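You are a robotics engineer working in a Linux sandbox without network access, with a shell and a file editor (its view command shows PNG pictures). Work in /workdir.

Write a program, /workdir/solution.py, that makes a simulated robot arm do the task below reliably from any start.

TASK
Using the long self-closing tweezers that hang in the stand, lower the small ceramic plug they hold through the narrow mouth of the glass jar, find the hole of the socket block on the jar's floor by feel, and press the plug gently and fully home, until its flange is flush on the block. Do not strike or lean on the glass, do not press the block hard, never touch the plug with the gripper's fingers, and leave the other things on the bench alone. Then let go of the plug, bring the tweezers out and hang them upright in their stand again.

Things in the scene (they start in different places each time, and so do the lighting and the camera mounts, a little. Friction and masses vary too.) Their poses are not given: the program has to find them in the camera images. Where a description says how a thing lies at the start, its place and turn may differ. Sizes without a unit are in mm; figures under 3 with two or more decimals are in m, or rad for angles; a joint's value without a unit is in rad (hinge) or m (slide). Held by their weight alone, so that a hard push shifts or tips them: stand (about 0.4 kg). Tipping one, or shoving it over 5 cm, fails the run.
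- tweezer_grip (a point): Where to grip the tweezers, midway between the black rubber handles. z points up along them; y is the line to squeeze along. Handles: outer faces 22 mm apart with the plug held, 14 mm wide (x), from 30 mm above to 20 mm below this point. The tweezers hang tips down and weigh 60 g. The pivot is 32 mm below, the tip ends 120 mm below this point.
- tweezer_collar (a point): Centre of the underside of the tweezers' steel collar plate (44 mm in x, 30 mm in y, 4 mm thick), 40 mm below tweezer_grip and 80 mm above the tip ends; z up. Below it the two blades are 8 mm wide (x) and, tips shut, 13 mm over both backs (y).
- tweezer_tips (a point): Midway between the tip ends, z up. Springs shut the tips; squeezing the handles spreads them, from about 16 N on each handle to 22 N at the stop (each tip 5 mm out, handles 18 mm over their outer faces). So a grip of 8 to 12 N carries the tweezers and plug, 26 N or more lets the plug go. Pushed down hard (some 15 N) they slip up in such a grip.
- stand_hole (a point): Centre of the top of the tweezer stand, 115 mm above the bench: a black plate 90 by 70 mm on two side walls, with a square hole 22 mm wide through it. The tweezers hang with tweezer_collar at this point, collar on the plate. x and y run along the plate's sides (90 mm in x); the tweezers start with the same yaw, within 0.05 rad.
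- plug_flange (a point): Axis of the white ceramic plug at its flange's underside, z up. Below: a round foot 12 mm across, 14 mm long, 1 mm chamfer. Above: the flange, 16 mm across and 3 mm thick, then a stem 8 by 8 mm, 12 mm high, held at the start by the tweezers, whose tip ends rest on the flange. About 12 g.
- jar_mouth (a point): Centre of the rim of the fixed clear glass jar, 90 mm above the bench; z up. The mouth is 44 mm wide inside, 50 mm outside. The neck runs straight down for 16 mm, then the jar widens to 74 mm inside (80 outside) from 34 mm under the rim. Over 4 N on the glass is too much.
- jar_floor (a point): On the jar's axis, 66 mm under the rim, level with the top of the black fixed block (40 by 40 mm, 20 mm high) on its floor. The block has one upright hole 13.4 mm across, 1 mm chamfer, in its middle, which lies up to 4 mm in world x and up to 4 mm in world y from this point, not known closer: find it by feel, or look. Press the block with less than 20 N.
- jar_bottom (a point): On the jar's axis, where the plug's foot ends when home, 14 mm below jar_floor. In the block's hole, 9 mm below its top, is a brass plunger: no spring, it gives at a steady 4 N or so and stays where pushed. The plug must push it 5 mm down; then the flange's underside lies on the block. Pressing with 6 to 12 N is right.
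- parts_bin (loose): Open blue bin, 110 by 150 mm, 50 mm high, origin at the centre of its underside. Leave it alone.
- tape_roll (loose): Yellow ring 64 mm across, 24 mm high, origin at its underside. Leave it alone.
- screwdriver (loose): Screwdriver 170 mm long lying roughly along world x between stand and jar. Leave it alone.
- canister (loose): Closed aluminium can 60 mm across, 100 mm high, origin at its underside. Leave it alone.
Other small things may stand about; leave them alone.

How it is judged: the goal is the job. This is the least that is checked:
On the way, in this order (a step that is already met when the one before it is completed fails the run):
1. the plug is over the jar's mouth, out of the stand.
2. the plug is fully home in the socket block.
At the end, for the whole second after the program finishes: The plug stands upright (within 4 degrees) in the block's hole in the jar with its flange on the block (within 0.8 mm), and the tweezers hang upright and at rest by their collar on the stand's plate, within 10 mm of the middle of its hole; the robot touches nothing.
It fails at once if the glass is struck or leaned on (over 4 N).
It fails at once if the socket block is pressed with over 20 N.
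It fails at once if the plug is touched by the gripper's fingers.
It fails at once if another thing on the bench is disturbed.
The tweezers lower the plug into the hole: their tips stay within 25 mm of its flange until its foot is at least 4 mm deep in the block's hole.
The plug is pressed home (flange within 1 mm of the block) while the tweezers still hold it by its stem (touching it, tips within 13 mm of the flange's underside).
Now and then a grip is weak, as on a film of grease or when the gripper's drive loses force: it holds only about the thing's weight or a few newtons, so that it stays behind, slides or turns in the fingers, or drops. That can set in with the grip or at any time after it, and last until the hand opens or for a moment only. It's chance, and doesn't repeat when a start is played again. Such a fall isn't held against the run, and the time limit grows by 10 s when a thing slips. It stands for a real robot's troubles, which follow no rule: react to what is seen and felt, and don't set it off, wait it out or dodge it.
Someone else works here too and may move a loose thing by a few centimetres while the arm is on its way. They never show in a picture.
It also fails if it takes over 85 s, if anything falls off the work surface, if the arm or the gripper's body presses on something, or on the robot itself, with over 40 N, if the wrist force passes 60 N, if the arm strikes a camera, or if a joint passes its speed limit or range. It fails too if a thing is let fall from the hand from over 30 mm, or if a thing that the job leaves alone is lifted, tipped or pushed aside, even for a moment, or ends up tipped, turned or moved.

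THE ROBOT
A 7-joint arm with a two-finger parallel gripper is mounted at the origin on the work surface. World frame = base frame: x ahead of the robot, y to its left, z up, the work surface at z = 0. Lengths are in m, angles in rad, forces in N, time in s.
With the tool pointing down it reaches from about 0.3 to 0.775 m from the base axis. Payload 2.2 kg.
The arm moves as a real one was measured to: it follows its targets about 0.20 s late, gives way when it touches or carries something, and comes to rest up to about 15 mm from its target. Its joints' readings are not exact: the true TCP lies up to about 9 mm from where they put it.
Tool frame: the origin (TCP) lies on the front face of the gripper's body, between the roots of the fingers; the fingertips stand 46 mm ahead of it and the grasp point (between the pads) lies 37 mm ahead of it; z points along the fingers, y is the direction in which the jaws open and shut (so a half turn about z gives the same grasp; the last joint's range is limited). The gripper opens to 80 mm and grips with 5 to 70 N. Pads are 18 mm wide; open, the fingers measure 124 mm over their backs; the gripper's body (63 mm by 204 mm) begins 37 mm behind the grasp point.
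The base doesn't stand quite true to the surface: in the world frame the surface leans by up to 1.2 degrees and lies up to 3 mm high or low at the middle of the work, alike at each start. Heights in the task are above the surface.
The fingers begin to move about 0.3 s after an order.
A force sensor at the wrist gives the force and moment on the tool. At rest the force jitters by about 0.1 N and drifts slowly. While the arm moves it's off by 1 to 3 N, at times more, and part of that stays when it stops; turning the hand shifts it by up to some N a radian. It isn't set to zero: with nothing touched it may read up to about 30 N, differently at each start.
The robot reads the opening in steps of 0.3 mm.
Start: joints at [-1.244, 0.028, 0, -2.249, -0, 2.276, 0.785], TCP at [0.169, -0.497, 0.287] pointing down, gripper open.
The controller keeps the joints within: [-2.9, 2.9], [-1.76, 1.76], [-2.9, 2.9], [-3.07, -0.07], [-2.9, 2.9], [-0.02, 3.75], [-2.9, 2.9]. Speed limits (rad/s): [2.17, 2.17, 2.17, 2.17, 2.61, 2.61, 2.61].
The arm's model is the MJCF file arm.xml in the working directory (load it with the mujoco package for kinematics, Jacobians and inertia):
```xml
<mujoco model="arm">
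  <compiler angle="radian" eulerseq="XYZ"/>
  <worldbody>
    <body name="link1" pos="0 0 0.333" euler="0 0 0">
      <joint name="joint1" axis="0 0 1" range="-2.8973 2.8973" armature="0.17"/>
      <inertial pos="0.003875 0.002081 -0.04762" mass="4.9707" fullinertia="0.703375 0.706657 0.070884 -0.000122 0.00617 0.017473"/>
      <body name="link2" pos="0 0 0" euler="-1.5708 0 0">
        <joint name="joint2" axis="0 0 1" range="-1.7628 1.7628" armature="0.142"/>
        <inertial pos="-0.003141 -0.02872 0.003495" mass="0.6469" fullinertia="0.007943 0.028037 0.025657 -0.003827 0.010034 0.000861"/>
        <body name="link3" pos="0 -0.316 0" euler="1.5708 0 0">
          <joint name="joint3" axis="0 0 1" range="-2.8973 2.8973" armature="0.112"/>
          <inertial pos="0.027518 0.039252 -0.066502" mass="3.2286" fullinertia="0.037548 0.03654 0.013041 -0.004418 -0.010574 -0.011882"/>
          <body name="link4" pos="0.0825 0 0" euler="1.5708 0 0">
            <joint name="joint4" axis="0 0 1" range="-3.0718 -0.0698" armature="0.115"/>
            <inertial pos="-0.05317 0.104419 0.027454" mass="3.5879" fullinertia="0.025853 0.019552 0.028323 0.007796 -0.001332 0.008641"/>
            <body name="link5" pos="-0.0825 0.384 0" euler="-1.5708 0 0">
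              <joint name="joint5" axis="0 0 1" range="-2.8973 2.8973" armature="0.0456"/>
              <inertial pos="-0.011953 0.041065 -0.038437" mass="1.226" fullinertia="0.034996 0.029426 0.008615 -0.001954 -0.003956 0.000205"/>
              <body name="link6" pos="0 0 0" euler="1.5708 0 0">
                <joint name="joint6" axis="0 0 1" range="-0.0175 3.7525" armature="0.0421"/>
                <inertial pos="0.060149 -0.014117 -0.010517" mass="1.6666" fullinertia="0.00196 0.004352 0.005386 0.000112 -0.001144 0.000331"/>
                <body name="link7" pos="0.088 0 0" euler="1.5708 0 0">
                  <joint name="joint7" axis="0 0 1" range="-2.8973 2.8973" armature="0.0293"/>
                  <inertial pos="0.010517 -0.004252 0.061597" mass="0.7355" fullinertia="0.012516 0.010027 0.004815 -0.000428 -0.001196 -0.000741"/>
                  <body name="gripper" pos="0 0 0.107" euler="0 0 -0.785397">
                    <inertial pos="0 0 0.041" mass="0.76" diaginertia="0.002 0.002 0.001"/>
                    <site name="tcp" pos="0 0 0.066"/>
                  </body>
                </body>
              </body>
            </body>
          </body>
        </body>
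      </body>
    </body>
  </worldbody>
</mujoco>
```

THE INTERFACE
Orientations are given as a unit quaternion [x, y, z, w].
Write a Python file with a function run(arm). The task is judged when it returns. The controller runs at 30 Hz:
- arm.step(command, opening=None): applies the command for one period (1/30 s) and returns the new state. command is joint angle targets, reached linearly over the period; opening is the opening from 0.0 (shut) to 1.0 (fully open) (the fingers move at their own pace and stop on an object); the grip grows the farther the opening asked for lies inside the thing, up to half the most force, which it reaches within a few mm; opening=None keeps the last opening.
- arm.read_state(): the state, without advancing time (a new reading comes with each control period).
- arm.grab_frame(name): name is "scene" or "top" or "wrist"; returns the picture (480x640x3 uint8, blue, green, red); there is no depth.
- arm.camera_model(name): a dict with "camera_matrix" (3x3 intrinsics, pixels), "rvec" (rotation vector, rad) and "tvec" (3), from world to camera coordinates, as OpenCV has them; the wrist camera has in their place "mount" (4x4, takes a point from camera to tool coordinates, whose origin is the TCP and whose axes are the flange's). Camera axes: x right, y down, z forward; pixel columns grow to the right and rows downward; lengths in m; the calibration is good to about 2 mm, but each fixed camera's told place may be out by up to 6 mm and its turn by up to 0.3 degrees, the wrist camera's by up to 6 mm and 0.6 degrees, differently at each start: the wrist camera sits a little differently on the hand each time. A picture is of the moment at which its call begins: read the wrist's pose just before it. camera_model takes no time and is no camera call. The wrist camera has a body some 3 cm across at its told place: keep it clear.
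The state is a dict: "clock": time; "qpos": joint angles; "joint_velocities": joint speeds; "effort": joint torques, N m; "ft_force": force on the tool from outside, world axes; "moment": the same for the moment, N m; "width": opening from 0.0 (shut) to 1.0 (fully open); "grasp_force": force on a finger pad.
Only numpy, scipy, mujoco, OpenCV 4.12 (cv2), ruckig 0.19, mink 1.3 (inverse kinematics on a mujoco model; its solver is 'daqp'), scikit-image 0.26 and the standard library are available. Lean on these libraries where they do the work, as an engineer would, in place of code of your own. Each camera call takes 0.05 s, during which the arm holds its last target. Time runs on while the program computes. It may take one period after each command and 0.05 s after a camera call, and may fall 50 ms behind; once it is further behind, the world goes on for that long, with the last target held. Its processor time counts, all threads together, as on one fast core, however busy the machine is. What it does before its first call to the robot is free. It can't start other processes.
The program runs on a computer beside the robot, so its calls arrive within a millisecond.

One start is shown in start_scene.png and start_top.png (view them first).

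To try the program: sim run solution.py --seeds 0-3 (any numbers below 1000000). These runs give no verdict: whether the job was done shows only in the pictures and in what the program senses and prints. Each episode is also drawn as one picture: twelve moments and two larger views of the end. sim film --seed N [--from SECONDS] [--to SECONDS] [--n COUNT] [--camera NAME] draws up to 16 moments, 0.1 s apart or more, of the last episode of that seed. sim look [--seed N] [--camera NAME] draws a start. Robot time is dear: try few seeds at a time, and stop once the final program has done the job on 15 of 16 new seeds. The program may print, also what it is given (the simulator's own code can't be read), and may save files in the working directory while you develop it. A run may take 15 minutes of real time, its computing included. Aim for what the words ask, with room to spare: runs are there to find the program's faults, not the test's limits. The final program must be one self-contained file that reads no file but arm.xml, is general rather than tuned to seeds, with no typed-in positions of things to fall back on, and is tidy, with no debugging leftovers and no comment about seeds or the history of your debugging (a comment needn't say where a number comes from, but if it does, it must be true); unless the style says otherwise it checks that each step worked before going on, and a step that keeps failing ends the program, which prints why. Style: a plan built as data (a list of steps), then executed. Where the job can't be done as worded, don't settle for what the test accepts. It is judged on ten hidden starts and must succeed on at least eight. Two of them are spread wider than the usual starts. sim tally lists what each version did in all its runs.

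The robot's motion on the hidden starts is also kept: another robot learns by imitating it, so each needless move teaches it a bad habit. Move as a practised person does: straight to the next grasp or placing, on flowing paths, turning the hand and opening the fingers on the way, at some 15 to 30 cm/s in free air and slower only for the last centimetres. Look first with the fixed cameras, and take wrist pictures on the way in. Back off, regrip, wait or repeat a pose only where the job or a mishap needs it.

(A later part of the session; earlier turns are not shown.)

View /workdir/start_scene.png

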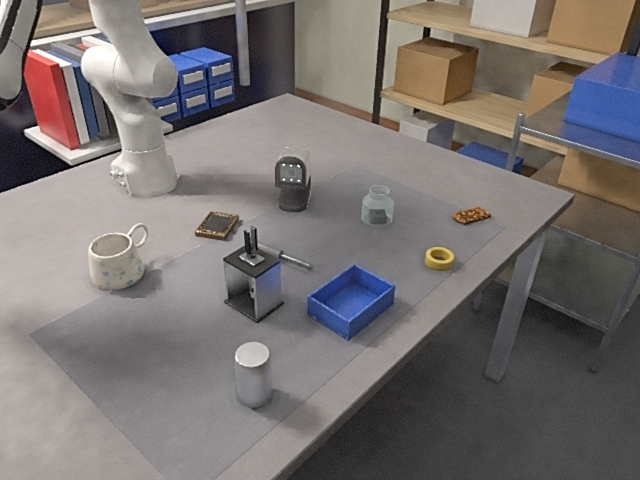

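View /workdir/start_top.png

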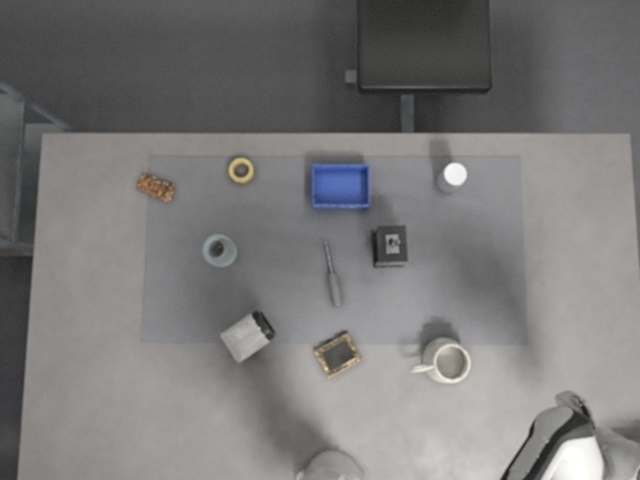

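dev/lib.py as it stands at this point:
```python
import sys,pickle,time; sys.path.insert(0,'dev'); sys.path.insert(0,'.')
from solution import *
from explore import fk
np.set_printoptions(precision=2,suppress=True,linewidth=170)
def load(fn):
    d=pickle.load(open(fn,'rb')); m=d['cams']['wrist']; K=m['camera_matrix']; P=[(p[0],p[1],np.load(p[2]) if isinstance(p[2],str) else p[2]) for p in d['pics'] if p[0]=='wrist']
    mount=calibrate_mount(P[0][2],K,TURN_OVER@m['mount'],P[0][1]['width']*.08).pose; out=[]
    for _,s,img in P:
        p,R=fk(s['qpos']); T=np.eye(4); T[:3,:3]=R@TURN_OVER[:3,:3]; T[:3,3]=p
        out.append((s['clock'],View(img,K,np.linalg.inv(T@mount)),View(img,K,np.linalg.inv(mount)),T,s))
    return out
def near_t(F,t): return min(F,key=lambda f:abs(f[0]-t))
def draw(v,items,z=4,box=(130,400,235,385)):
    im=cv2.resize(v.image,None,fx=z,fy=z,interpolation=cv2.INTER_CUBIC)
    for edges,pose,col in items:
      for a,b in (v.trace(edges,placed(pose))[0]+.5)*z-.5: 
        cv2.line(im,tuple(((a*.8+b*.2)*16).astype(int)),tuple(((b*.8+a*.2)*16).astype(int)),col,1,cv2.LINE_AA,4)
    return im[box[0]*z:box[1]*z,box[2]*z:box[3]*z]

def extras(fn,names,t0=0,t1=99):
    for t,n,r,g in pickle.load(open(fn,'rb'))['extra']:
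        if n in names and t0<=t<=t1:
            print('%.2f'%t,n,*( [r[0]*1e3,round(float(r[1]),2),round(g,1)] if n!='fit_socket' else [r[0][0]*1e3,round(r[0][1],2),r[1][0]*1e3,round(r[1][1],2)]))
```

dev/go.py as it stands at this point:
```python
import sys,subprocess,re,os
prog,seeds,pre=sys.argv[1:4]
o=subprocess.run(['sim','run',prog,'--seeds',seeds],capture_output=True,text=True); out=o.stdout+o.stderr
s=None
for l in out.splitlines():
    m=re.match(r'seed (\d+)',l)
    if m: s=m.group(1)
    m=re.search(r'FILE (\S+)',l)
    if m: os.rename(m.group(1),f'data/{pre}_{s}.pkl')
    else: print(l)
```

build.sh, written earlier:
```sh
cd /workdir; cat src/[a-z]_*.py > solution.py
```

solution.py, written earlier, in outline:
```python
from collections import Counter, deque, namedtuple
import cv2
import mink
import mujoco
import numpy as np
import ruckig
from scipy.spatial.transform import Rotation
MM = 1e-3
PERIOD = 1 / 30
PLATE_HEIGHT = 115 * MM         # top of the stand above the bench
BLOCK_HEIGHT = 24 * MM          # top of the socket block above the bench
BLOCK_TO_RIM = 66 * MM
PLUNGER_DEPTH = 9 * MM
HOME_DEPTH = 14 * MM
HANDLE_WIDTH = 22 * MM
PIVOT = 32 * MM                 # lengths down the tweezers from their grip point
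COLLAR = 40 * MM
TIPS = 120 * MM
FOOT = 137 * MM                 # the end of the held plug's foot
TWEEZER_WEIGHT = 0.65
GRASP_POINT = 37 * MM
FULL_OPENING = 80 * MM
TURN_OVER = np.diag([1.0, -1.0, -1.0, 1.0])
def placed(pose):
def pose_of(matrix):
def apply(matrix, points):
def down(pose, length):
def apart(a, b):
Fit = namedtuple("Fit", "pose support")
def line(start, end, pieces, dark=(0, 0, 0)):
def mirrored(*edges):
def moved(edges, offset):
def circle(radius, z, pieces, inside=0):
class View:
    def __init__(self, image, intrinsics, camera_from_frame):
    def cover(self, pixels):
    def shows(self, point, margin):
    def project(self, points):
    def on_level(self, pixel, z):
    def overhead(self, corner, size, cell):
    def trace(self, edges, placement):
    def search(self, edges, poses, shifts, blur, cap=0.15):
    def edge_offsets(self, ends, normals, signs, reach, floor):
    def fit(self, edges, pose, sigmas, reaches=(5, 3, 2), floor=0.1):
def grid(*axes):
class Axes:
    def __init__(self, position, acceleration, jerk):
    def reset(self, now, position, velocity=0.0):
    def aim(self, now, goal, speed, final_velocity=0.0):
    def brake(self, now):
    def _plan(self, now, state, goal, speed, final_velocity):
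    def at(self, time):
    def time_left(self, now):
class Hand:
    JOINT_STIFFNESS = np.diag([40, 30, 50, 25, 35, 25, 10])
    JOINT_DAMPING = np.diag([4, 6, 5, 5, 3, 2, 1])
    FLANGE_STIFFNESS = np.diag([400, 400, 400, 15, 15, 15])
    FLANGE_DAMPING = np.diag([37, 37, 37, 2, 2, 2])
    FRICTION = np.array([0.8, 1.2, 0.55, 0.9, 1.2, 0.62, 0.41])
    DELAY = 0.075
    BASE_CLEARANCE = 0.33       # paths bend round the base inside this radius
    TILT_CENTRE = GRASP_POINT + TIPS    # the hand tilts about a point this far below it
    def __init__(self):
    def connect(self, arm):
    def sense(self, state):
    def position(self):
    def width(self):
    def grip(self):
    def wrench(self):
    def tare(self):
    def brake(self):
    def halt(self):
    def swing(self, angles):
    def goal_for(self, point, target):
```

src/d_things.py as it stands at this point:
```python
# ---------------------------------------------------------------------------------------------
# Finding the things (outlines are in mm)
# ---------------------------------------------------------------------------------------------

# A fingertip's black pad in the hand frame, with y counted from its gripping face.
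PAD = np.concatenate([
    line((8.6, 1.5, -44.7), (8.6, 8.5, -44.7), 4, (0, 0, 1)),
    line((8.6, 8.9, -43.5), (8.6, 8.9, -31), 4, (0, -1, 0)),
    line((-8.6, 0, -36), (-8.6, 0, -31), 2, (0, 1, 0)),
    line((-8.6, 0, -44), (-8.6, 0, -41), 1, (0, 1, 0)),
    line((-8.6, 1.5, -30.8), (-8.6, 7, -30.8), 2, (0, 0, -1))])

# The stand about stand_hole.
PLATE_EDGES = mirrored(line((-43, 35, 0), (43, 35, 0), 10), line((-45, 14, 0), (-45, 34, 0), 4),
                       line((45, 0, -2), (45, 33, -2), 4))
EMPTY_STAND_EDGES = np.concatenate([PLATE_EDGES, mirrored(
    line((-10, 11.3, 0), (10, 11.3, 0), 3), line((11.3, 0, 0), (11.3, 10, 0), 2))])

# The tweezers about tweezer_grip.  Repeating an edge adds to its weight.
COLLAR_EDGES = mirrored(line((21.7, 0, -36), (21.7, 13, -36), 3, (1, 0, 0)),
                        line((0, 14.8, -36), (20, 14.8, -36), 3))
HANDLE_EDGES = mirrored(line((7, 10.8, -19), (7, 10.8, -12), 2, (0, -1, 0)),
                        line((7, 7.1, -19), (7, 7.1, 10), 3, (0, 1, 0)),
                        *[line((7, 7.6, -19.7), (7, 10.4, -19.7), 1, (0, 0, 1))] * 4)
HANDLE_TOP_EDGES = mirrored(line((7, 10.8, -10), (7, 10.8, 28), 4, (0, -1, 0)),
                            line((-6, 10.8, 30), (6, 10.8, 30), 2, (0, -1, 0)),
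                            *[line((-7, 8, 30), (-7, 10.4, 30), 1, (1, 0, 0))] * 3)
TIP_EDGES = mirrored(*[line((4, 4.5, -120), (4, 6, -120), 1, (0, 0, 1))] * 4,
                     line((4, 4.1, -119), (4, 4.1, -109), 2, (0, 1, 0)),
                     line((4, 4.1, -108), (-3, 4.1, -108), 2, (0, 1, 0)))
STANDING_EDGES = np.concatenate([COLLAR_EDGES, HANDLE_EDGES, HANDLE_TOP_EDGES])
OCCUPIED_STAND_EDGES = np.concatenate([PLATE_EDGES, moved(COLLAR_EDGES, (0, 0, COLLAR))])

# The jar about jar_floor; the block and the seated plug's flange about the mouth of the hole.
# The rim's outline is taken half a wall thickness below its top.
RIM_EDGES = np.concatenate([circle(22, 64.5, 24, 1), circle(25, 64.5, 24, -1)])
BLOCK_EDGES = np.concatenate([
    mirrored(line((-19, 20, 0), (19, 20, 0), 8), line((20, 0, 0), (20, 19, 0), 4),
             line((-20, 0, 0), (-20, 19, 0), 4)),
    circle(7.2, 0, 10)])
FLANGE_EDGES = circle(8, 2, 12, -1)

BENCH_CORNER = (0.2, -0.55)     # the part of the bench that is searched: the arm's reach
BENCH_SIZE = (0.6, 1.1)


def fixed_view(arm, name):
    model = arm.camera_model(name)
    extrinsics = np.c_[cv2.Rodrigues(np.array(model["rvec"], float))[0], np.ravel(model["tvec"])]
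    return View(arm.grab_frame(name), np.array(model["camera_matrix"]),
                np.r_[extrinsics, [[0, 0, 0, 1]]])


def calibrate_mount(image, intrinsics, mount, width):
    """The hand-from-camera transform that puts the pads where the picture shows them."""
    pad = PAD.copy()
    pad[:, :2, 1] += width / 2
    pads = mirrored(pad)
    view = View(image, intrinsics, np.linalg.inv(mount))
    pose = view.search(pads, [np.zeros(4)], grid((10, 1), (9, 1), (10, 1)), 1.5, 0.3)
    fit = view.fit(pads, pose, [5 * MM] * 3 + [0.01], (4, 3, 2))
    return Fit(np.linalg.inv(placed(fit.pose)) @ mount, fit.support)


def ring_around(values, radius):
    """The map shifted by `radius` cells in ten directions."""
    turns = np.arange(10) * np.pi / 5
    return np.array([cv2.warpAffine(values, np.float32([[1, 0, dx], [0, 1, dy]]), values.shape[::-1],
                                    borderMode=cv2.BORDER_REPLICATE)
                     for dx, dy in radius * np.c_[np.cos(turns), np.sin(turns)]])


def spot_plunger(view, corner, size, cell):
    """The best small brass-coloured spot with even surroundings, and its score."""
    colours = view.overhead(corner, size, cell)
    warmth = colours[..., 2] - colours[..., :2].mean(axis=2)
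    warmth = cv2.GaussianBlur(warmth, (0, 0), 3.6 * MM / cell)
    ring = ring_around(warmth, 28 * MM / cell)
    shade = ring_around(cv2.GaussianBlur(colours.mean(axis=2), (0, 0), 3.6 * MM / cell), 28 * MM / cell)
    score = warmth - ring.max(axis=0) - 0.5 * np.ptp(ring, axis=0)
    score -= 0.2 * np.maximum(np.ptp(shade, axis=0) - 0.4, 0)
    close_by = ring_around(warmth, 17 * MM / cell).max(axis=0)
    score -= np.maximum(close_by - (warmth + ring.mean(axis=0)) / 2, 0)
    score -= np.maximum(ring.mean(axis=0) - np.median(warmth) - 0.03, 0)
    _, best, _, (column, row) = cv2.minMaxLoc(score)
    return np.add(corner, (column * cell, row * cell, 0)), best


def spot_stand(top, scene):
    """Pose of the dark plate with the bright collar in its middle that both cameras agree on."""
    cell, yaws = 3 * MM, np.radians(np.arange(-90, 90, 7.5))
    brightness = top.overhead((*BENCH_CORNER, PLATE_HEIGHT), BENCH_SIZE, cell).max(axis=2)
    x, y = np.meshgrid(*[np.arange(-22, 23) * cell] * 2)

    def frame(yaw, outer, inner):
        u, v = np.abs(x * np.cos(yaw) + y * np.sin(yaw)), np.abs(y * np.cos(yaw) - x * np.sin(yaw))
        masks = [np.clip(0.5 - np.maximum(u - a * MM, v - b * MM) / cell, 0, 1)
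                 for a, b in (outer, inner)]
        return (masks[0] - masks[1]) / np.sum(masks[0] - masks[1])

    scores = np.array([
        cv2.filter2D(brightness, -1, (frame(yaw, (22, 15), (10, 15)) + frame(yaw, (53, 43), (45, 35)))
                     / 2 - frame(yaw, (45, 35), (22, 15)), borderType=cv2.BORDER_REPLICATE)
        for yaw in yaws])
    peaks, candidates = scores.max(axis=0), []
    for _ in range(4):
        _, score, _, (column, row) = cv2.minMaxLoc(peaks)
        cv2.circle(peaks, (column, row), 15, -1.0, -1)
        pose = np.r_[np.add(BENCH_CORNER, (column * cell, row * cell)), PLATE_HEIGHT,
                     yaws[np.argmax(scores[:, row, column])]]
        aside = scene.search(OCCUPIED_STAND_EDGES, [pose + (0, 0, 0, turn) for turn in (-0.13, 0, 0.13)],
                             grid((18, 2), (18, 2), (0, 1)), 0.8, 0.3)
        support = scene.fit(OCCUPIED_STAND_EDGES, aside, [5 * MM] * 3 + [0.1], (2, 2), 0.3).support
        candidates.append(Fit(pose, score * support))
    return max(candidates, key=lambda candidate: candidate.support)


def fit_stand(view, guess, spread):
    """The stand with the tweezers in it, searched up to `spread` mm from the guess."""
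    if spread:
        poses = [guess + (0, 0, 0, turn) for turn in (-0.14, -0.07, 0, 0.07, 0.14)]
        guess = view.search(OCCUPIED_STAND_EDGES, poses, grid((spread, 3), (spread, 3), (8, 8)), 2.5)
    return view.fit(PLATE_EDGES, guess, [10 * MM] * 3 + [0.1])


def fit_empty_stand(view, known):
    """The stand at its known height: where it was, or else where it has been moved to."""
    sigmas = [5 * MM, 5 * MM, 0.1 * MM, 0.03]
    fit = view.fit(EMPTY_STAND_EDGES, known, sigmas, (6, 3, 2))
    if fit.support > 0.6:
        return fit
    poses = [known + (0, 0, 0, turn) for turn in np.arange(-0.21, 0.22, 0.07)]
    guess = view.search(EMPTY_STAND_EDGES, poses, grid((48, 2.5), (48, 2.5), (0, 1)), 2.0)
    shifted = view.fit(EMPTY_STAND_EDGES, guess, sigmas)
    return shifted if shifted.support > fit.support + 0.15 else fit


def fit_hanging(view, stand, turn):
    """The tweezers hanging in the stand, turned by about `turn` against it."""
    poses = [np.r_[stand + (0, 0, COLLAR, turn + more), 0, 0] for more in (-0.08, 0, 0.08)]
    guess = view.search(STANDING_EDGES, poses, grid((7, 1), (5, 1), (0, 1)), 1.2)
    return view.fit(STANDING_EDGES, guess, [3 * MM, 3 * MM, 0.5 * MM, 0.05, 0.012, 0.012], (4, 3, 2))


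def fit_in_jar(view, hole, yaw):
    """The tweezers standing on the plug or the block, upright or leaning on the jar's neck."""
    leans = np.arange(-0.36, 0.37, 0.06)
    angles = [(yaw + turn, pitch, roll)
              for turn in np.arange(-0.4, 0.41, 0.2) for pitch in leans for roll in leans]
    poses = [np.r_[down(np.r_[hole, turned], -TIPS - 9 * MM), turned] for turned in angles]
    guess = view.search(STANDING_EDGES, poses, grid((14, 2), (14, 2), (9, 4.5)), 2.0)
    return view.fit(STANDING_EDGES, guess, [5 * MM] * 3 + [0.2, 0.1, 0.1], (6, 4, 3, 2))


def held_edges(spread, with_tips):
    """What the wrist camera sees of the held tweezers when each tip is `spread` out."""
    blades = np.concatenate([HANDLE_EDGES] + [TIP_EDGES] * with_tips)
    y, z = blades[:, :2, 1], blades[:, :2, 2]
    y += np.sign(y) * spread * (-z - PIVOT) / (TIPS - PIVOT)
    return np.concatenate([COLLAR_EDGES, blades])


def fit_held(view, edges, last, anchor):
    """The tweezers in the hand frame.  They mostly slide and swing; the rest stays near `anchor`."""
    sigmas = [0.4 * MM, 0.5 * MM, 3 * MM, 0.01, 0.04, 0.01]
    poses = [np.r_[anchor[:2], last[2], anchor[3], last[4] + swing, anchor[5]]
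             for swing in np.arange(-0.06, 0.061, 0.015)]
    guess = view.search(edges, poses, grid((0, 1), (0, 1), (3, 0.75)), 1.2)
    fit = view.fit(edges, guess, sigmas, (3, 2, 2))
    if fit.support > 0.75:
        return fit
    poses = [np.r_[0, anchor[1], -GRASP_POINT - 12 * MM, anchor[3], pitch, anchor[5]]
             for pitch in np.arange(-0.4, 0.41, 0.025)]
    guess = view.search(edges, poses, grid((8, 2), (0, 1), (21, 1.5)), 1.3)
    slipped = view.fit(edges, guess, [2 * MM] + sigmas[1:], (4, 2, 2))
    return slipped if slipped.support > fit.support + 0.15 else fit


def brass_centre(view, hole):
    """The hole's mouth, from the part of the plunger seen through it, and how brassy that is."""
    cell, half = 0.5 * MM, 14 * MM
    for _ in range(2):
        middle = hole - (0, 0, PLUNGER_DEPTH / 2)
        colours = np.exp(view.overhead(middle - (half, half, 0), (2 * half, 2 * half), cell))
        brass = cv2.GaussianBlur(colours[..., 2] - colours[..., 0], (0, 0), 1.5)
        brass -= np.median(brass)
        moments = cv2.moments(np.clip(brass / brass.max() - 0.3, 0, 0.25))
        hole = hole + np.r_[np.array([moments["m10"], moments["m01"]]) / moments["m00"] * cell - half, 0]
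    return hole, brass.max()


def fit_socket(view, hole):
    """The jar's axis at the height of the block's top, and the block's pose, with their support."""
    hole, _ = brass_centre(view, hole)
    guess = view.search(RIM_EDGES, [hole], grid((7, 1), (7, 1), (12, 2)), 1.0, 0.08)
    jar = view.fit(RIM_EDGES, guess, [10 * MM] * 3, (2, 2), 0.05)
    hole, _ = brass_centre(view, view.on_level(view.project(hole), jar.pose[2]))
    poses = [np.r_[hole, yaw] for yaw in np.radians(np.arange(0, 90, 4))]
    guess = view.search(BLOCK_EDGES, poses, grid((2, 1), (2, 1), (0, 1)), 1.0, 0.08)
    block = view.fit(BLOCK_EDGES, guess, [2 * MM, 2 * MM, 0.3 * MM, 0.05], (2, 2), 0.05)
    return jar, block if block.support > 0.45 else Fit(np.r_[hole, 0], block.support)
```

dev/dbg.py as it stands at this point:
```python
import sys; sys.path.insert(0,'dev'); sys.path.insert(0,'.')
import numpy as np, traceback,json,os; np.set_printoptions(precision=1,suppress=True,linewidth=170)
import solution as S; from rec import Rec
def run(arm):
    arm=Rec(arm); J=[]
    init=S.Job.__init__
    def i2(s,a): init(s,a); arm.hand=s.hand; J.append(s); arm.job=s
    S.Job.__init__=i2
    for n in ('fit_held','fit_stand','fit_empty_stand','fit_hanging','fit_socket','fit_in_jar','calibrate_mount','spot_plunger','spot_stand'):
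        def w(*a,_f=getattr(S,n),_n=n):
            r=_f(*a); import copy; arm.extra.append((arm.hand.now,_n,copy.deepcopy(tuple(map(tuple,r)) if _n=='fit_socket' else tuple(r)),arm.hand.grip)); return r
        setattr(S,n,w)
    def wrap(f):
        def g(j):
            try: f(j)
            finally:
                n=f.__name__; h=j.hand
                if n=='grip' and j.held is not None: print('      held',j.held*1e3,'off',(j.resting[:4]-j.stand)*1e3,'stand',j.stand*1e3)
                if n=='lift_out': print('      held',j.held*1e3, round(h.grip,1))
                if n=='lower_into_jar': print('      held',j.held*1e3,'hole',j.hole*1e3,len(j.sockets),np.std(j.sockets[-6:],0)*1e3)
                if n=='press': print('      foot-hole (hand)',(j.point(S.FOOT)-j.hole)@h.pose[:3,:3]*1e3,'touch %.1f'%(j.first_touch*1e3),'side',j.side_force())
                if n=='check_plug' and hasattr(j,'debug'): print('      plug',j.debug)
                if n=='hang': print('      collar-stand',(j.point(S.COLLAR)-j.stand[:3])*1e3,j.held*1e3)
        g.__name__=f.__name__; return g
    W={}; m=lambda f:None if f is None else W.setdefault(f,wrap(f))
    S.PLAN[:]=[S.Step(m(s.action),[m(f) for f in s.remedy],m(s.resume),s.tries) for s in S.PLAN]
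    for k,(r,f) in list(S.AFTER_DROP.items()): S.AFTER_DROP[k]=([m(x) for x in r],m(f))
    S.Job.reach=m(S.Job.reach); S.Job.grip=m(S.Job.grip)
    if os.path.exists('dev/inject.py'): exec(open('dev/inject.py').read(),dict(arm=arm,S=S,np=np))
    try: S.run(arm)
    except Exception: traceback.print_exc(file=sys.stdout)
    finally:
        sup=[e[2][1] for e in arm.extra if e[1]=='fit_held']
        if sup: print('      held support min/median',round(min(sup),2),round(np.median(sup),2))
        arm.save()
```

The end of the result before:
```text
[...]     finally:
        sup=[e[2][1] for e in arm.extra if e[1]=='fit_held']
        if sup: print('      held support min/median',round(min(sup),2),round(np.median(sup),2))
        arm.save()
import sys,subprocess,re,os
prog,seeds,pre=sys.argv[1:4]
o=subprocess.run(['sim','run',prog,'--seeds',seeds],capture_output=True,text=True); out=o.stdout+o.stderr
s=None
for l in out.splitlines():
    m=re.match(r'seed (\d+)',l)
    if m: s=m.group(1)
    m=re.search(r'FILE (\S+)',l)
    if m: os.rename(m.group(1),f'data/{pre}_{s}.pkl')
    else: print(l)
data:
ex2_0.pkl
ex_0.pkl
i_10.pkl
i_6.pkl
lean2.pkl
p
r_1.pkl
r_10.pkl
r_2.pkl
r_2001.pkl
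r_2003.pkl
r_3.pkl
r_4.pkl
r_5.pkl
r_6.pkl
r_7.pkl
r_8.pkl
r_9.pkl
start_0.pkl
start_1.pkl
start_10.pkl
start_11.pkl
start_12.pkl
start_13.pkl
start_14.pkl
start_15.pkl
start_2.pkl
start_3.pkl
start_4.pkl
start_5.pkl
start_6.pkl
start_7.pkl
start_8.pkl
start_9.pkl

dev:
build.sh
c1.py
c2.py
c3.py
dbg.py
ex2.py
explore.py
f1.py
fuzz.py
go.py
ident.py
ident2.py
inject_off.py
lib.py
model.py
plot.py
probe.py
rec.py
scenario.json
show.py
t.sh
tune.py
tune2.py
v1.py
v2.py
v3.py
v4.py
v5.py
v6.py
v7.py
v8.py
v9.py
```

```bash
cd /workdir && grep -n "def see_socket" -A26 src/e_job.py; cat > dev/h1.py <<'E'
from lib import *
for s in [3,4,5,6,7,8,9,10,2001,2003]:
    fn=f'data/r_{s}.pkl'; F=load(fn); ex=[e for e in pickle.load(open(fn,'rb'))['extra'] if e[1]=='fit_socket']
    print('seed',s)
    for t,n,r,g in ex:
        f=near_t(F,t); w=f[1]; R=f[3][:3,:3]
        jar,blk=np.array(r[0][0]),np.array(r[1][0])
        b,_=brass_centre(w,np.r_[blk[:2],jar[2]])
        print(' %.2f'%t,'rim',jar*1e3,'%.2f'%r[0][1],'| blk-rim(hand)',((blk[:3]-jar)@R)[:2]*1e3,'%.2f'%r[1][1],'| brass-rim',((b-jar)@R)[:2]*1e3,'eye',(w.eye-jar)@R*1e3)
E
python dev/h1.py
```

```text
316:    def see_socket(self, world):
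317-        """Update the hole: from the whole socket while the plug does not hide it, then from the rim."""
318-        if not self.sockets:
319-            corner = self.hole - (60 * MM, 60 * MM, PLUNGER_DEPTH / 2)
320-            spot, score = spot_plunger(world, corner, (120 * MM, 120 * MM), 1.5 * MM)
321-            if score < 0.015:
322-                return
323-            self.hole[:2] = spot[:2]
324-        if self.point(FOOT)[2] > self.hole[2] + 42 * MM:
325-            jar, block = fit_socket(world, self.hole)
326-            if jar.support < 0.4 or apart(jar.pose, block.pose) > 9 * MM:
327-                return
328-            self.sockets.append(np.r_[block.pose[:2] - jar.pose[:2], jar.pose[2]])
329-        elif self.sockets:
330-            shift = np.median(self.sockets[-5:], axis=0)[:2]
331-            axis = self.hole - np.r_[shift, 0]
332-            jar = world.fit(RIM_EDGES, axis, [2 * MM, 2 * MM, 0.1 * MM], (3, 2), 0.05)
333-            if jar.support < 0.4:
334-                return
335-        else:
336-            return
337-        self.hole = np.r_[jar.pose[:2], 0] + np.median(self.sockets[-5:], axis=0)
338-
339-    def lower_into_jar(self):
340-        """Carry the plug to the jar and lower it through the mouth to just above the hole."""
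341-        hand = self.hand
342-
seed 3
 7.47 rim [ 532.28 -193.61   20.87] 0.89 | blk-rim(hand) [0.59 3.  ] 0.67 | brass-rim [0.11 3.41] eye [101.78 132.83 348.25]
 7.69 rim [ 531.41 -194.15   20.44] 0.81 | blk-rim(hand) [0.08 2.39] 0.81 | brass-rim [-2.57  0.1 ] eye [ 91.54  75.54 348.61]
 7.91 rim [ 531.28 -193.51   22.82] 0.60 | blk-rim(hand) [-0.3  1.7] 0.87 | brass-rim [-0.32  1.77] eye [ 76.93  23.28 346.03]
 8.09 rim [ 530.36 -194.06   21.12] 0.67 | blk-rim(hand) [-0.09  1.48] 0.78 | brass-rim [-0.57  1.7 ] eye [ 73.37  -0.61 345.01]
 8.28 rim [ 530.07 -194.05   20.45] 0.73 | blk-rim(hand) [0.17 1.48] 0.81 | brass-rim [-0.21  1.51] eye [ 74.13  -4.5  326.89]
 8.46 rim [ 529.82 -193.64   20.24] 0.76 | blk-rim(hand) [0.25 1.4 ] 0.73 | brass-rim [-0.35  1.51] eye [ 73.93  -6.44 307.08]
 8.64 rim [ 529.81 -193.31   20.61] 0.74 | blk-rim(hand) [0.12 1.52] 0.90 | brass-rim [-0.58  1.49] eye [ 73.39  -6.4  286.83]
 8.82 rim [ 529.87 -192.84   21.4 ] 0.70 | blk-rim(hand) [0.09 1.46] 0.83 | brass-rim [-0.94  1.32] eye [ 72.93  -6.45 266.05]
seed 4
 5.69 rim [482.27 195.04  24.55] 0.96 | blk-rim(hand) [5.26 3.49] 0.89 | brass-rim [6.77 3.33] eye [ 117.46 -154.99  344.2 ]
 5.91 rim [482.67 196.25  24.64] 0.94 | blk-rim(hand) [5.57 3.61] 0.41 | brass-rim [5.51 3.65] eye [ 100.54 -100.36  344.19]
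 6.12 rim [483.03 196.92  24.67] 0.93 | blk-rim(hand) [5.05 3.63] 0.85 | brass-rim [3.31 4.46] eye [ 89.2  -44.97 344.  ]
 6.31 rim [482.94 197.28  23.27] 0.96 | blk-rim(hand) [4.85 3.89] 0.81 | brass-rim [4.1  3.64] eye [ 82.83 -13.4  344.77]
 6.49 rim [482.73 197.42  23.3 ] 0.93 | blk-rim(hand) [4.71 3.67] 0.88 | brass-rim [4.44 3.79] eye [ 79.19  -4.28 333.03]
 6.67 rim [482.41 197.57  23.69] 0.88 | blk-rim(hand) [4.66 4.03] 0.81 | brass-rim [4.48 3.67] eye [ 80.35  -3.44 313.15]
 6.86 rim [481.96 197.9   23.08] 0.96 | blk-rim(hand) [4.72 3.67] 0.77 | brass-rim [4.22 3.29] eye [ 80.18  -3.7  293.21]
 7.04 rim [481.6  198.02  23.76] 0.93 | blk-rim(hand) [4.77 3.88] 0.74 | brass-rim [4.73 3.68] eye [ 80.11  -3.33 272.52]
seed 5
 7.50 rim [ 654.25 -266.04   22.45] 0.79 | blk-rim(hand) [0.17 0.95] 0.82 | brass-rim [0.53 0.25] eye [-19.37 133.23 350.86]
 7.72 rim [ 653.12 -266.68   21.25] 0.80 | blk-rim(hand) [-0.53  1.83] 0.81 | brass-rim [0.45 0.34] eye [  9.62  83.99 352.04]
 7.93 rim [ 652.22 -266.94   20.82] 0.83 | blk-rim(hand) [-0.19  1.51] 0.74 | brass-rim [0.53 0.1 ] eye [ 38.27  36.58 352.39]
 8.12 rim [ 651.27 -267.22   18.71] 0.87 | blk-rim(hand) [ 0.38 -0.14] 0.81 | brass-rim [ 0.76 -0.24] eye [ 60.99   5.77 354.59]
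 8.30 rim [ 650.75 -267.2    18.36] 0.86 | blk-rim(hand) [0.55 0.79] 0.64 | brass-rim [ 0.75 -0.59] eye [ 72.97  -3.81 349.97]
 8.48 rim [ 650.55 -266.75   17.79] 0.87 | blk-rim(hand) [0.13 0.27] 0.86 | brass-rim [ 0.73 -0.47] eye [ 71.93  -4.65 329.23]
 8.67 rim [ 650.42 -266.33   18.45] 0.88 | blk-rim(hand) [0.12 0.55] 0.84 | brass-rim [ 1.02 -0.31] eye [ 73.09  -5.87 308.82]
 8.85 rim [ 650.28 -265.79   18.47] 0.85 | blk-rim(hand) [0.9 0.8] 0.56 | brass-rim [ 0.93 -0.29] eye [ 72.97  -6.3  289.96]
 9.03 rim [ 649.99 -265.52   18.06] 0.89 | blk-rim(hand) [1.57 0.9 ] 0.62 | brass-rim [ 0.75 -0.16] eye [ 73.08  -6.43 270.84]
seed 6
 5.77 rim [501.37 177.05  26.6 ] 0.90 | blk-rim(hand) [-1.53 -2.72] 0.75 | brass-rim [-2.1  -1.42] eye [ 88.69 -54.1  334.16]
 5.98 rim [501.68 177.33  27.28] 0.87 | blk-rim(hand) [-2.05 -2.46] 0.84 | brass-rim [-0.99 -2.04] eye [ 73.22 -15.99 333.06]
 6.17 rim [501.54 177.5   26.3 ] 0.84 | blk-rim(hand) [-2.05 -2.03] 0.77 | brass-rim [-0.48 -1.99] eye [ 71.78  -6.7  333.45]
 6.35 rim [501.67 177.47  28.15] 0.76 | blk-rim(hand) [-1.73 -2.48] 0.82 | brass-rim [-0.9  -1.97] eye [ 72.72  -8.8  324.18]
 6.53 rim [501.15 177.74  26.87] 0.79 | blk-rim(hand) [-1.8  -2.33] 0.75 | brass-rim [-0.87 -1.71] eye [ 73.89  -7.45 305.94]
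 6.72 rim [500.84 177.8   27.22] 0.83 | blk-rim(hand) [-2.42 -2.59] 0.77 | brass-rim [-0.79 -2.01] eye [ 73.68  -7.8  284.59]
 6.90 rim [500.76 177.86  28.2 ] 0.74 | blk-rim(hand) [-2.51 -2.64] 0.79 | brass-rim [-0.31 -2.09] eye [ 73.71  -7.76 263.86]
seed 7
 6.40 rim [ 562.99 -105.54   23.78] 0.92 | blk-rim(hand) [2.25 5.18] 0.85 | brass-rim [0.5  6.11] eye [ 12.65 142.84 345.6 ]
 6.62 rim [ 561.96 -106.42   23.3 ] 0.87 | blk-rim(hand) [1.39 3.27] 0.63 | brass-rim [1.03 2.45] eye [ 33.95  90.12 345.97]
 6.83 rim [ 560.54 -107.19   20.97] 0.77 | blk-rim(hand) [2.85 5.06] 0.83 | brass-rim [2.39 4.44] eye [ 54.52  38.4  348.09]
 7.02 rim [ 560.06 -107.42   21.73] 0.71 | blk-rim(hand) [2.93 4.58] 0.80 | brass-rim [2.1  3.78] eye [ 70.03   5.77 346.93]
 7.20 rim [ 559.97 -107.36   22.6 ] 0.72 | blk-rim(hand) [2.04 5.25] 0.52 | brass-rim [2.03 3.74] eye [ 76.56  -3.93 334.39]
 7.38 rim [ 559.67 -106.94   22.17] 0.71 | blk-rim(hand) [2.89 4.05] 0.80 | brass-rim [1.57 3.55] eye [ 78.53  -4.55 314.86]
 7.57 rim [ 559.8  -106.62   22.96] 0.64 | blk-rim(hand) [3.39 5.58] 0.67 | brass-rim [1.2 3.7] eye [ 77.9   -4.67 293.49]
 7.75 rim [ 559.39 -106.13   21.93] 0.69 | blk-rim(hand) [3.12 4.82] 0.67 | brass-rim [0.79 3.73] eye [ 78.35  -5.12 274.69]
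seed 8
 6.58 rim [591.23 266.04  25.22] 0.89 | blk-rim(hand) [-0.48  0.61] 0.72 | brass-rim [1.59 0.96] eye [  73.42 -139.18  337.24]
 6.79 rim [591.87 266.33  26.18] 0.83 | blk-rim(hand) [-0.25  0.92] 0.86 | brass-rim [-0.48  2.84] eye [ 74.1  -81.27 336.27]
 6.97 rim [592.21 266.21  26.3 ] 0.86 | blk-rim(hand) [-0.22  1.76] 0.84 | brass-rim [0.62 1.54] eye [ 75.81 -35.56 336.04]
 7.16 rim [592.59 265.64  27.18] 0.87 | blk-rim(hand) [0.08 1.8 ] 0.72 | brass-rim [0.47 1.77] eye [ 76.29  -9.65 332.37]
 7.34 rim [592.3  265.79  27.39] 0.78 | blk-rim(hand) [-0.19  1.98] 0.84 | brass-rim [0.71 2.01] eye [ 75.65  -5.64 313.34]
 7.53 rim [592.05 266.13  27.9 ] 0.79 | blk-rim(hand) [-0.47  2.  ] 0.73 | brass-rim [0.46 2.09] eye [ 77.19  -5.52 292.6 ]
 7.71 rim [591.6  266.45  27.97] 0.78 | blk-rim(hand) [-0.59  2.07] 0.81 | brass-rim [0.12 2.2 ] eye [ 77.38  -5.49 272.75]
seed 9
 7.70 rim [ 654.83 -310.46   21.77] 0.86 | blk-rim(hand) [-0.65  2.31] 0.72 | brass-rim [1.15 2.36] eye [ 81.45 157.58 346.97]
 7.92 rim [ 653.73 -310.57   21.07] 0.81 | blk-rim(hand) [-0.61  1.32] 0.75 | brass-rim [0.78 0.48] eye [ 76.09 100.01 347.63]
 8.13 rim [ 652.84 -310.7    20.39] 0.81 | blk-rim(hand) [2.84 1.06] 0.80 | brass-rim [0.55 0.79] eye [ 70.31  44.04 348.27]
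 8.32 rim [ 652.2  -310.46   19.65] 0.82 | blk-rim(hand) [0.2  1.12] 0.92 | brass-rim [0.6  0.44] eye [ 69.62   9.27 349.07]
 8.50 rim [ 651.32 -310.02   17.82] 0.83 | blk-rim(hand) [0.3 1.1] 0.84 | brass-rim [0.47 0.27] eye [ 72.25  -2.61 342.45]
 8.68 rim [ 650.98 -309.57   17.73] 0.79 | blk-rim(hand) [0.31 0.82] 0.89 | brass-rim [0.8  0.33] eye [ 74.45  -4.14 321.76]
 8.87 rim [ 650.86 -309.07   19.06] 0.80 | blk-rim(hand) [0.64 0.81] 0.91 | brass-rim [ 0.79 -0.07] eye [ 74.56  -4.83 299.73]
 9.05 rim [ 650.51 -308.69   18.15] 0.83 | blk-rim(hand) [-0.76  0.99] 0.76 | brass-rim [0.71 0.27] eye [ 74.86  -5.33 281.45]
 9.23 rim [ 650.32 -308.18   18.74] 0.70 | blk-rim(hand) [-1.1   0.88] 0.72 | brass-rim [0.33 0.22] eye [ 74.63  -5.5  261.69]
seed 10
 5.48 rim [504.84  87.75  21.75] 0.86 | blk-rim(hand) [-0.34  0.61] 0.64 | brass-rim [-0.83  0.02] eye [ 153.19 -173.7   344.68]
 5.70 rim [506.21  87.51  24.1 ] 0.87 | blk-rim(hand) [-2.36  1.02] 0.94 | brass-rim [-0.21  0.9 ] eye [ 129.36 -120.65  342.53]
 5.92 rim [506.36  88.68  24.22] 0.88 | blk-rim(hand) [-1.84  1.32] 0.78 | brass-rim [-0.26  1.18] eye [108.49 -69.36 342.49]
 6.10 rim [506.55  89.23  24.54] 0.81 | blk-rim(hand) [-2.3   1.43] 0.69 | brass-rim [-0.99  1.65] eye [ 91.35 -30.82 342.2 ]
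 6.28 rim [506.37  89.66  23.97] 0.87 | blk-rim(hand) [-1.74  1.82] 0.76 | brass-rim [-0.46  1.78] eye [ 77.35 -12.03 338.07]
 6.47 rim [506.08  90.03  23.94] 0.87 | blk-rim(hand) [-1.86  2.63] 0.78 | brass-rim [-0.44  1.79] eye [ 75.87 -10.32 318.55]
 6.65 rim [506.    90.18  25.24] 0.86 | blk-rim(hand) [-1.76  2.98] 0.80 | brass-rim [-0.51  1.75] eye [ 75.87  -9.84 297.13]
 6.83 rim [505.51  90.4   25.1 ] 0.76 | blk-rim(hand) [-2.1   1.71] 0.69 | brass-rim [-0.41  1.84] eye [ 76.39  -9.67 277.37]
seed 2001
 7.13 rim [ 561.92 -222.23   19.93] 0.55 | blk-rim(hand) [-2.36  1.39] 0.57 | brass-rim [-0.24  2.06] eye [126.14 115.69 345.18]
 7.35 rim [ 560.6  -222.91   17.83] 0.49 | blk-rim(hand) [-2.07  0.94] 0.74 | brass-rim [-1.49 -0.08] eye [104.82  61.94 347.1 ]
 7.53 rim [ 564.54 -219.62   31.44] 0.37 | blk-rim(hand) [-1.69  0.88] 0.85 | brass-rim [-2.36  0.93] eye [ 81.38  18.54 333.47]
 7.72 rim [ 562.77 -219.74   25.56] 0.43 | blk-rim(hand) [-3.67  0.37] 0.68 | brass-rim [-1.47  1.15] eye [ 73.06  -6.09 336.53]
 7.90 rim [ 560.02 -219.97   18.89] 0.72 | blk-rim(hand) [0.81 1.26] 0.66 | brass-rim [-0.44  0.99] eye [ 74.44 -11.12 320.77]
 8.08 rim [ 559.68 -219.47   18.88] 0.73 | blk-rim(hand) [0.16 1.18] 0.72 | brass-rim [-0.26  1.04] eye [ 77.79 -11.03 293.42]
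 8.27 rim [ 559.65 -218.71   19.66] 0.68 | blk-rim(hand) [-1.49  0.8 ] 0.79 | brass-rim [-0.83  0.91] eye [ 75.24 -10.38 265.37]
 16.67 rim [ 559.95 -218.72   21.33] 0.67 | blk-rim(hand) [0.04 1.24] 0.77 | brass-rim [-0.09  1.09] eye [ 67.51  -2.21 266.08]
 16.85 rim [ 560.17 -218.61   20.98] 0.66 | blk-rim(hand) [0.03 1.19] 0.80 | brass-rim [-0.1   1.18] eye [ 71.26  -4.2  264.17]
seed 2003
 6.77 rim [ 402.32 -211.32   19.75] 0.95 | blk-rim(hand) [-1.55  2.49] 0.64 | brass-rim [-1.26  2.46] eye [206.47 101.27 353.16]
 6.98 rim [ 401.67 -211.79   19.87] 0.92 | blk-rim(hand) [-6.7   0.43] 0.47 | brass-rim [-10.93  -1.82] eye [165.    62.94 353.23]
 7.20 rim [ 400.75 -212.13   19.8 ] 0.86 | blk-rim(hand) [-2.68  2.49] 0.71 | brass-rim [-4.92  1.37] eye [124.12  25.16 353.42]
 7.42 rim [ 400.22 -212.08   20.12] 0.77 | blk-rim(hand) [-1.26  1.12] 0.52 | brass-rim [-2.76  1.48] eye [ 87.97  -2.87 352.84]
 7.60 rim [ 399.95 -212.14   19.53] 0.77 | blk-rim(hand) [-3.64  2.39] 0.69 | brass-rim [-2.93  1.5 ] eye [ 76.76  -8.95 350.52]
 7.78 rim [ 400.09 -211.78   19.97] 0.76 | blk-rim(hand) [-1.17  1.66] 0.64 | brass-rim [-2.99  1.52] eye [ 74.    -6.55 327.82]
 7.97 rim [ 399.91 -211.24   20.  ] 0.80 | blk-rim(hand) [-3.32  2.52] 0.66 | brass-rim [-2.94  1.61] eye [ 73.57  -7.42 300.78]
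 8.15 rim [ 399.94 -210.66   20.69] 0.82 | blk-rim(hand) [-3.23  2.15] 0.67 | brass-rim [-2.74  1.41] eye [ 73.05  -7.49 272.72]
```

```bash
cd /workdir && python - <<'E'
p='src/d_things.py'; s=open(p).read()
old=s[s.index('def fit_socket'):]
new='''def fit_socket(view, hole):
    """The jar's axis at the height of the block's top, with its support, and the hole's mouth."""
    hole, _ = brass_centre(view, hole)
    guess = view.search(RIM_EDGES, [hole], grid((7, 1), (7, 1), (12, 2)), 1.0, 0.08)
    jar = view.fit(RIM_EDGES, guess, [10 * MM] * 3, (2, 2), 0.05)
    hole, _ = brass_centre(view, view.on_level(view.project(hole), jar.pose[2]))
    poses = [np.r_[hole, yaw] for yaw in np.radians(np.arange(0, 90, 4))]
    guess = view.search(BLOCK_EDGES, poses, grid((2, 1), (2, 1), (0, 1)), 1.0, 0.08)
    block = view.fit(BLOCK_EDGES, guess, [2 * MM, 2 * MM, 0.3 * MM, 0.05], (2, 2), 0.05)
    # Glints mislead the plunger's colour and the block's outline in different ways.
    return jar, (hole + block.pose[:3]) / 2 if block.support > 0.45 else hole


'''
open(p,'w').write(s.replace(old,new))
p='src/e_job.py'; s=open(p).read()
old=s[s.index("        if self.point(FOOT)[2] > self.hole[2] + 42 * MM:"):s.index("    def lower_into_jar")]
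new='''        if self.point(FOOT)[2] > self.hole[2] + 42 * MM:
            jar, hole = fit_socket(world, self.hole)
            if jar.support < 0.4 or apart(jar.pose, hole) > 9 * MM:
                return
            self.sockets.append(Fit(np.r_[hole[:2] - jar.pose[:2], jar.pose[2]], jar.support))
        elif self.sockets:
            axis = self.hole - np.r_[self.socket[:2], 0]
            jar = world.fit(RIM_EDGES, axis, [2 * MM, 2 * MM, 0.1 * MM], (3, 2), 0.05)
            if jar.support < 0.4:
                return
        else:
            return
        self.hole = np.r_[jar.pose[:2], 0] + self.socket

    @property
    def socket(self):
        """The hole's offset from the jar's axis and its height, from the best recent sightings."""
        recent = self.sockets[-4:]
        best = max(fit.support for fit in recent)
        return np.median([fit.pose for fit in recent if fit.support > best - 0.18], axis=0)

'''
open(p,'w').write(s.replace(old,new))
E
sed -i 's/,np.std(j.sockets\[-6:\],0)\*1e3)/,j.socket*1e3 if j.sockets else 0)/; s/tuple(map(tuple,r)) if _n==.fit_socket. else tuple(r)/(tuple(r[0]),(r[1],1)) if _n=="fit_socket" else tuple(r)/' dev/dbg.py
sh dev/build.sh; python -c "import solution"; python dev/go.py dev/dbg.py 2001,2007 q
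```

```text
seed 2001: ran (17.96 s, 0.07 s of it while the program computed)
  peaks (forces smoothed over 0.04 s; joint_speed as a share of its limit): {'wrist_N': 10.59, 'joint_speed': 0.33}
  printed:
      0.0 s  survey
      0.3 s  reach
      4.0 s  grip
          held [ -0.7   0.  -36.9   0.    4.4   3.1] off [ -1.5  -0.   39.9 -29.3] stand [529.7 192.9 116.6 492.1]
      4.7 s  lift_out
          held [ -0.7   0.2 -34.6   2.3   4.4   3.1] 9.4
      5.8 s  lower_into_jar
          held [ -0.6   0.1 -34.7   2.8 -13.9   4. ] hole [ 558.2 -217.4   19.7] 6 [-1.1  0.6 19.7]
      8.8 s  press
      home: 13.2 mm deep, 15.8 mm after first touch, 10.8 N
          foot-hole (hand) [  2.7   0.6 -13.2] touch -2.6 side [-1.9  1.4]
     11.1 s  release_plug
     11.5 s  withdraw
     12.1 s  check_plug
     12.2 s  hang
          collar-stand [ 0.2 -0.5  2.9] [ -0.7  -0.  -33.8  -0.9 -17.2   1.9]
     15.5 s  let_go
     15.9 s  clear_off
      hanging 1.6 mm from the middle, leaning 0.4 degrees
    Done: the plug is home and the tweezers hang in their stand.
          held support min/median 0.49 0.75
seed 2007: ran (19.71 s, 0.11 s of it while the program computed)
  peaks (forces smoothed over 0.04 s; joint_speed as a share of its limit): {'wrist_N': 8.84, 'joint_speed': 0.4}
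  printed:
      0.0 s  survey
      0.2 s  reach
      4.3 s  grip
          held [ -1.    0.  -36.5   0.  -11.9   3.3] off [-2.  -0.7 40.3 32.6] stand [450.3 328.6 120.  401.9]
      4.9 s  lift_out
          held [ -1.1   0.3 -35.3   2.1 -11.9   3.3] 9.3
      6.1 s  lower_into_jar
          held [ -1.2   0.3 -35.3   0.5 -20.8   1.6] hole [ 521.4 -355.3   17.5] 7 [ 2.4 -2.8 17.5]
     10.1 s  press
      home: 12.5 mm deep, 5.3 mm after first touch, 9.2 N
          foot-hole (hand) [  0.3  -0.2 -12.5] touch 7.2 side [-0.6  0.6]
     11.8 s  release_plug
     12.1 s  withdraw
     12.7 s  check_plug
     12.8 s  hang
          collar-stand [ 0.  -0.   2.2] [ -1.2   0.1 -34.5  -0.2 -18.9   3.2]
     17.2 s  let_go
     17.6 s  clear_off
      hanging 0.5 mm from the middle, leaning 0.7 degrees
    Done: the plug is home and the tweezers hang in their stand.
          held support min/median 0.65 0.82
seed 2001 drawn, picture: /workdir/pics/film_57_2001.png
seed 2007 drawn, picture: /workdir/pics/film_57_2007.png
2 run
```

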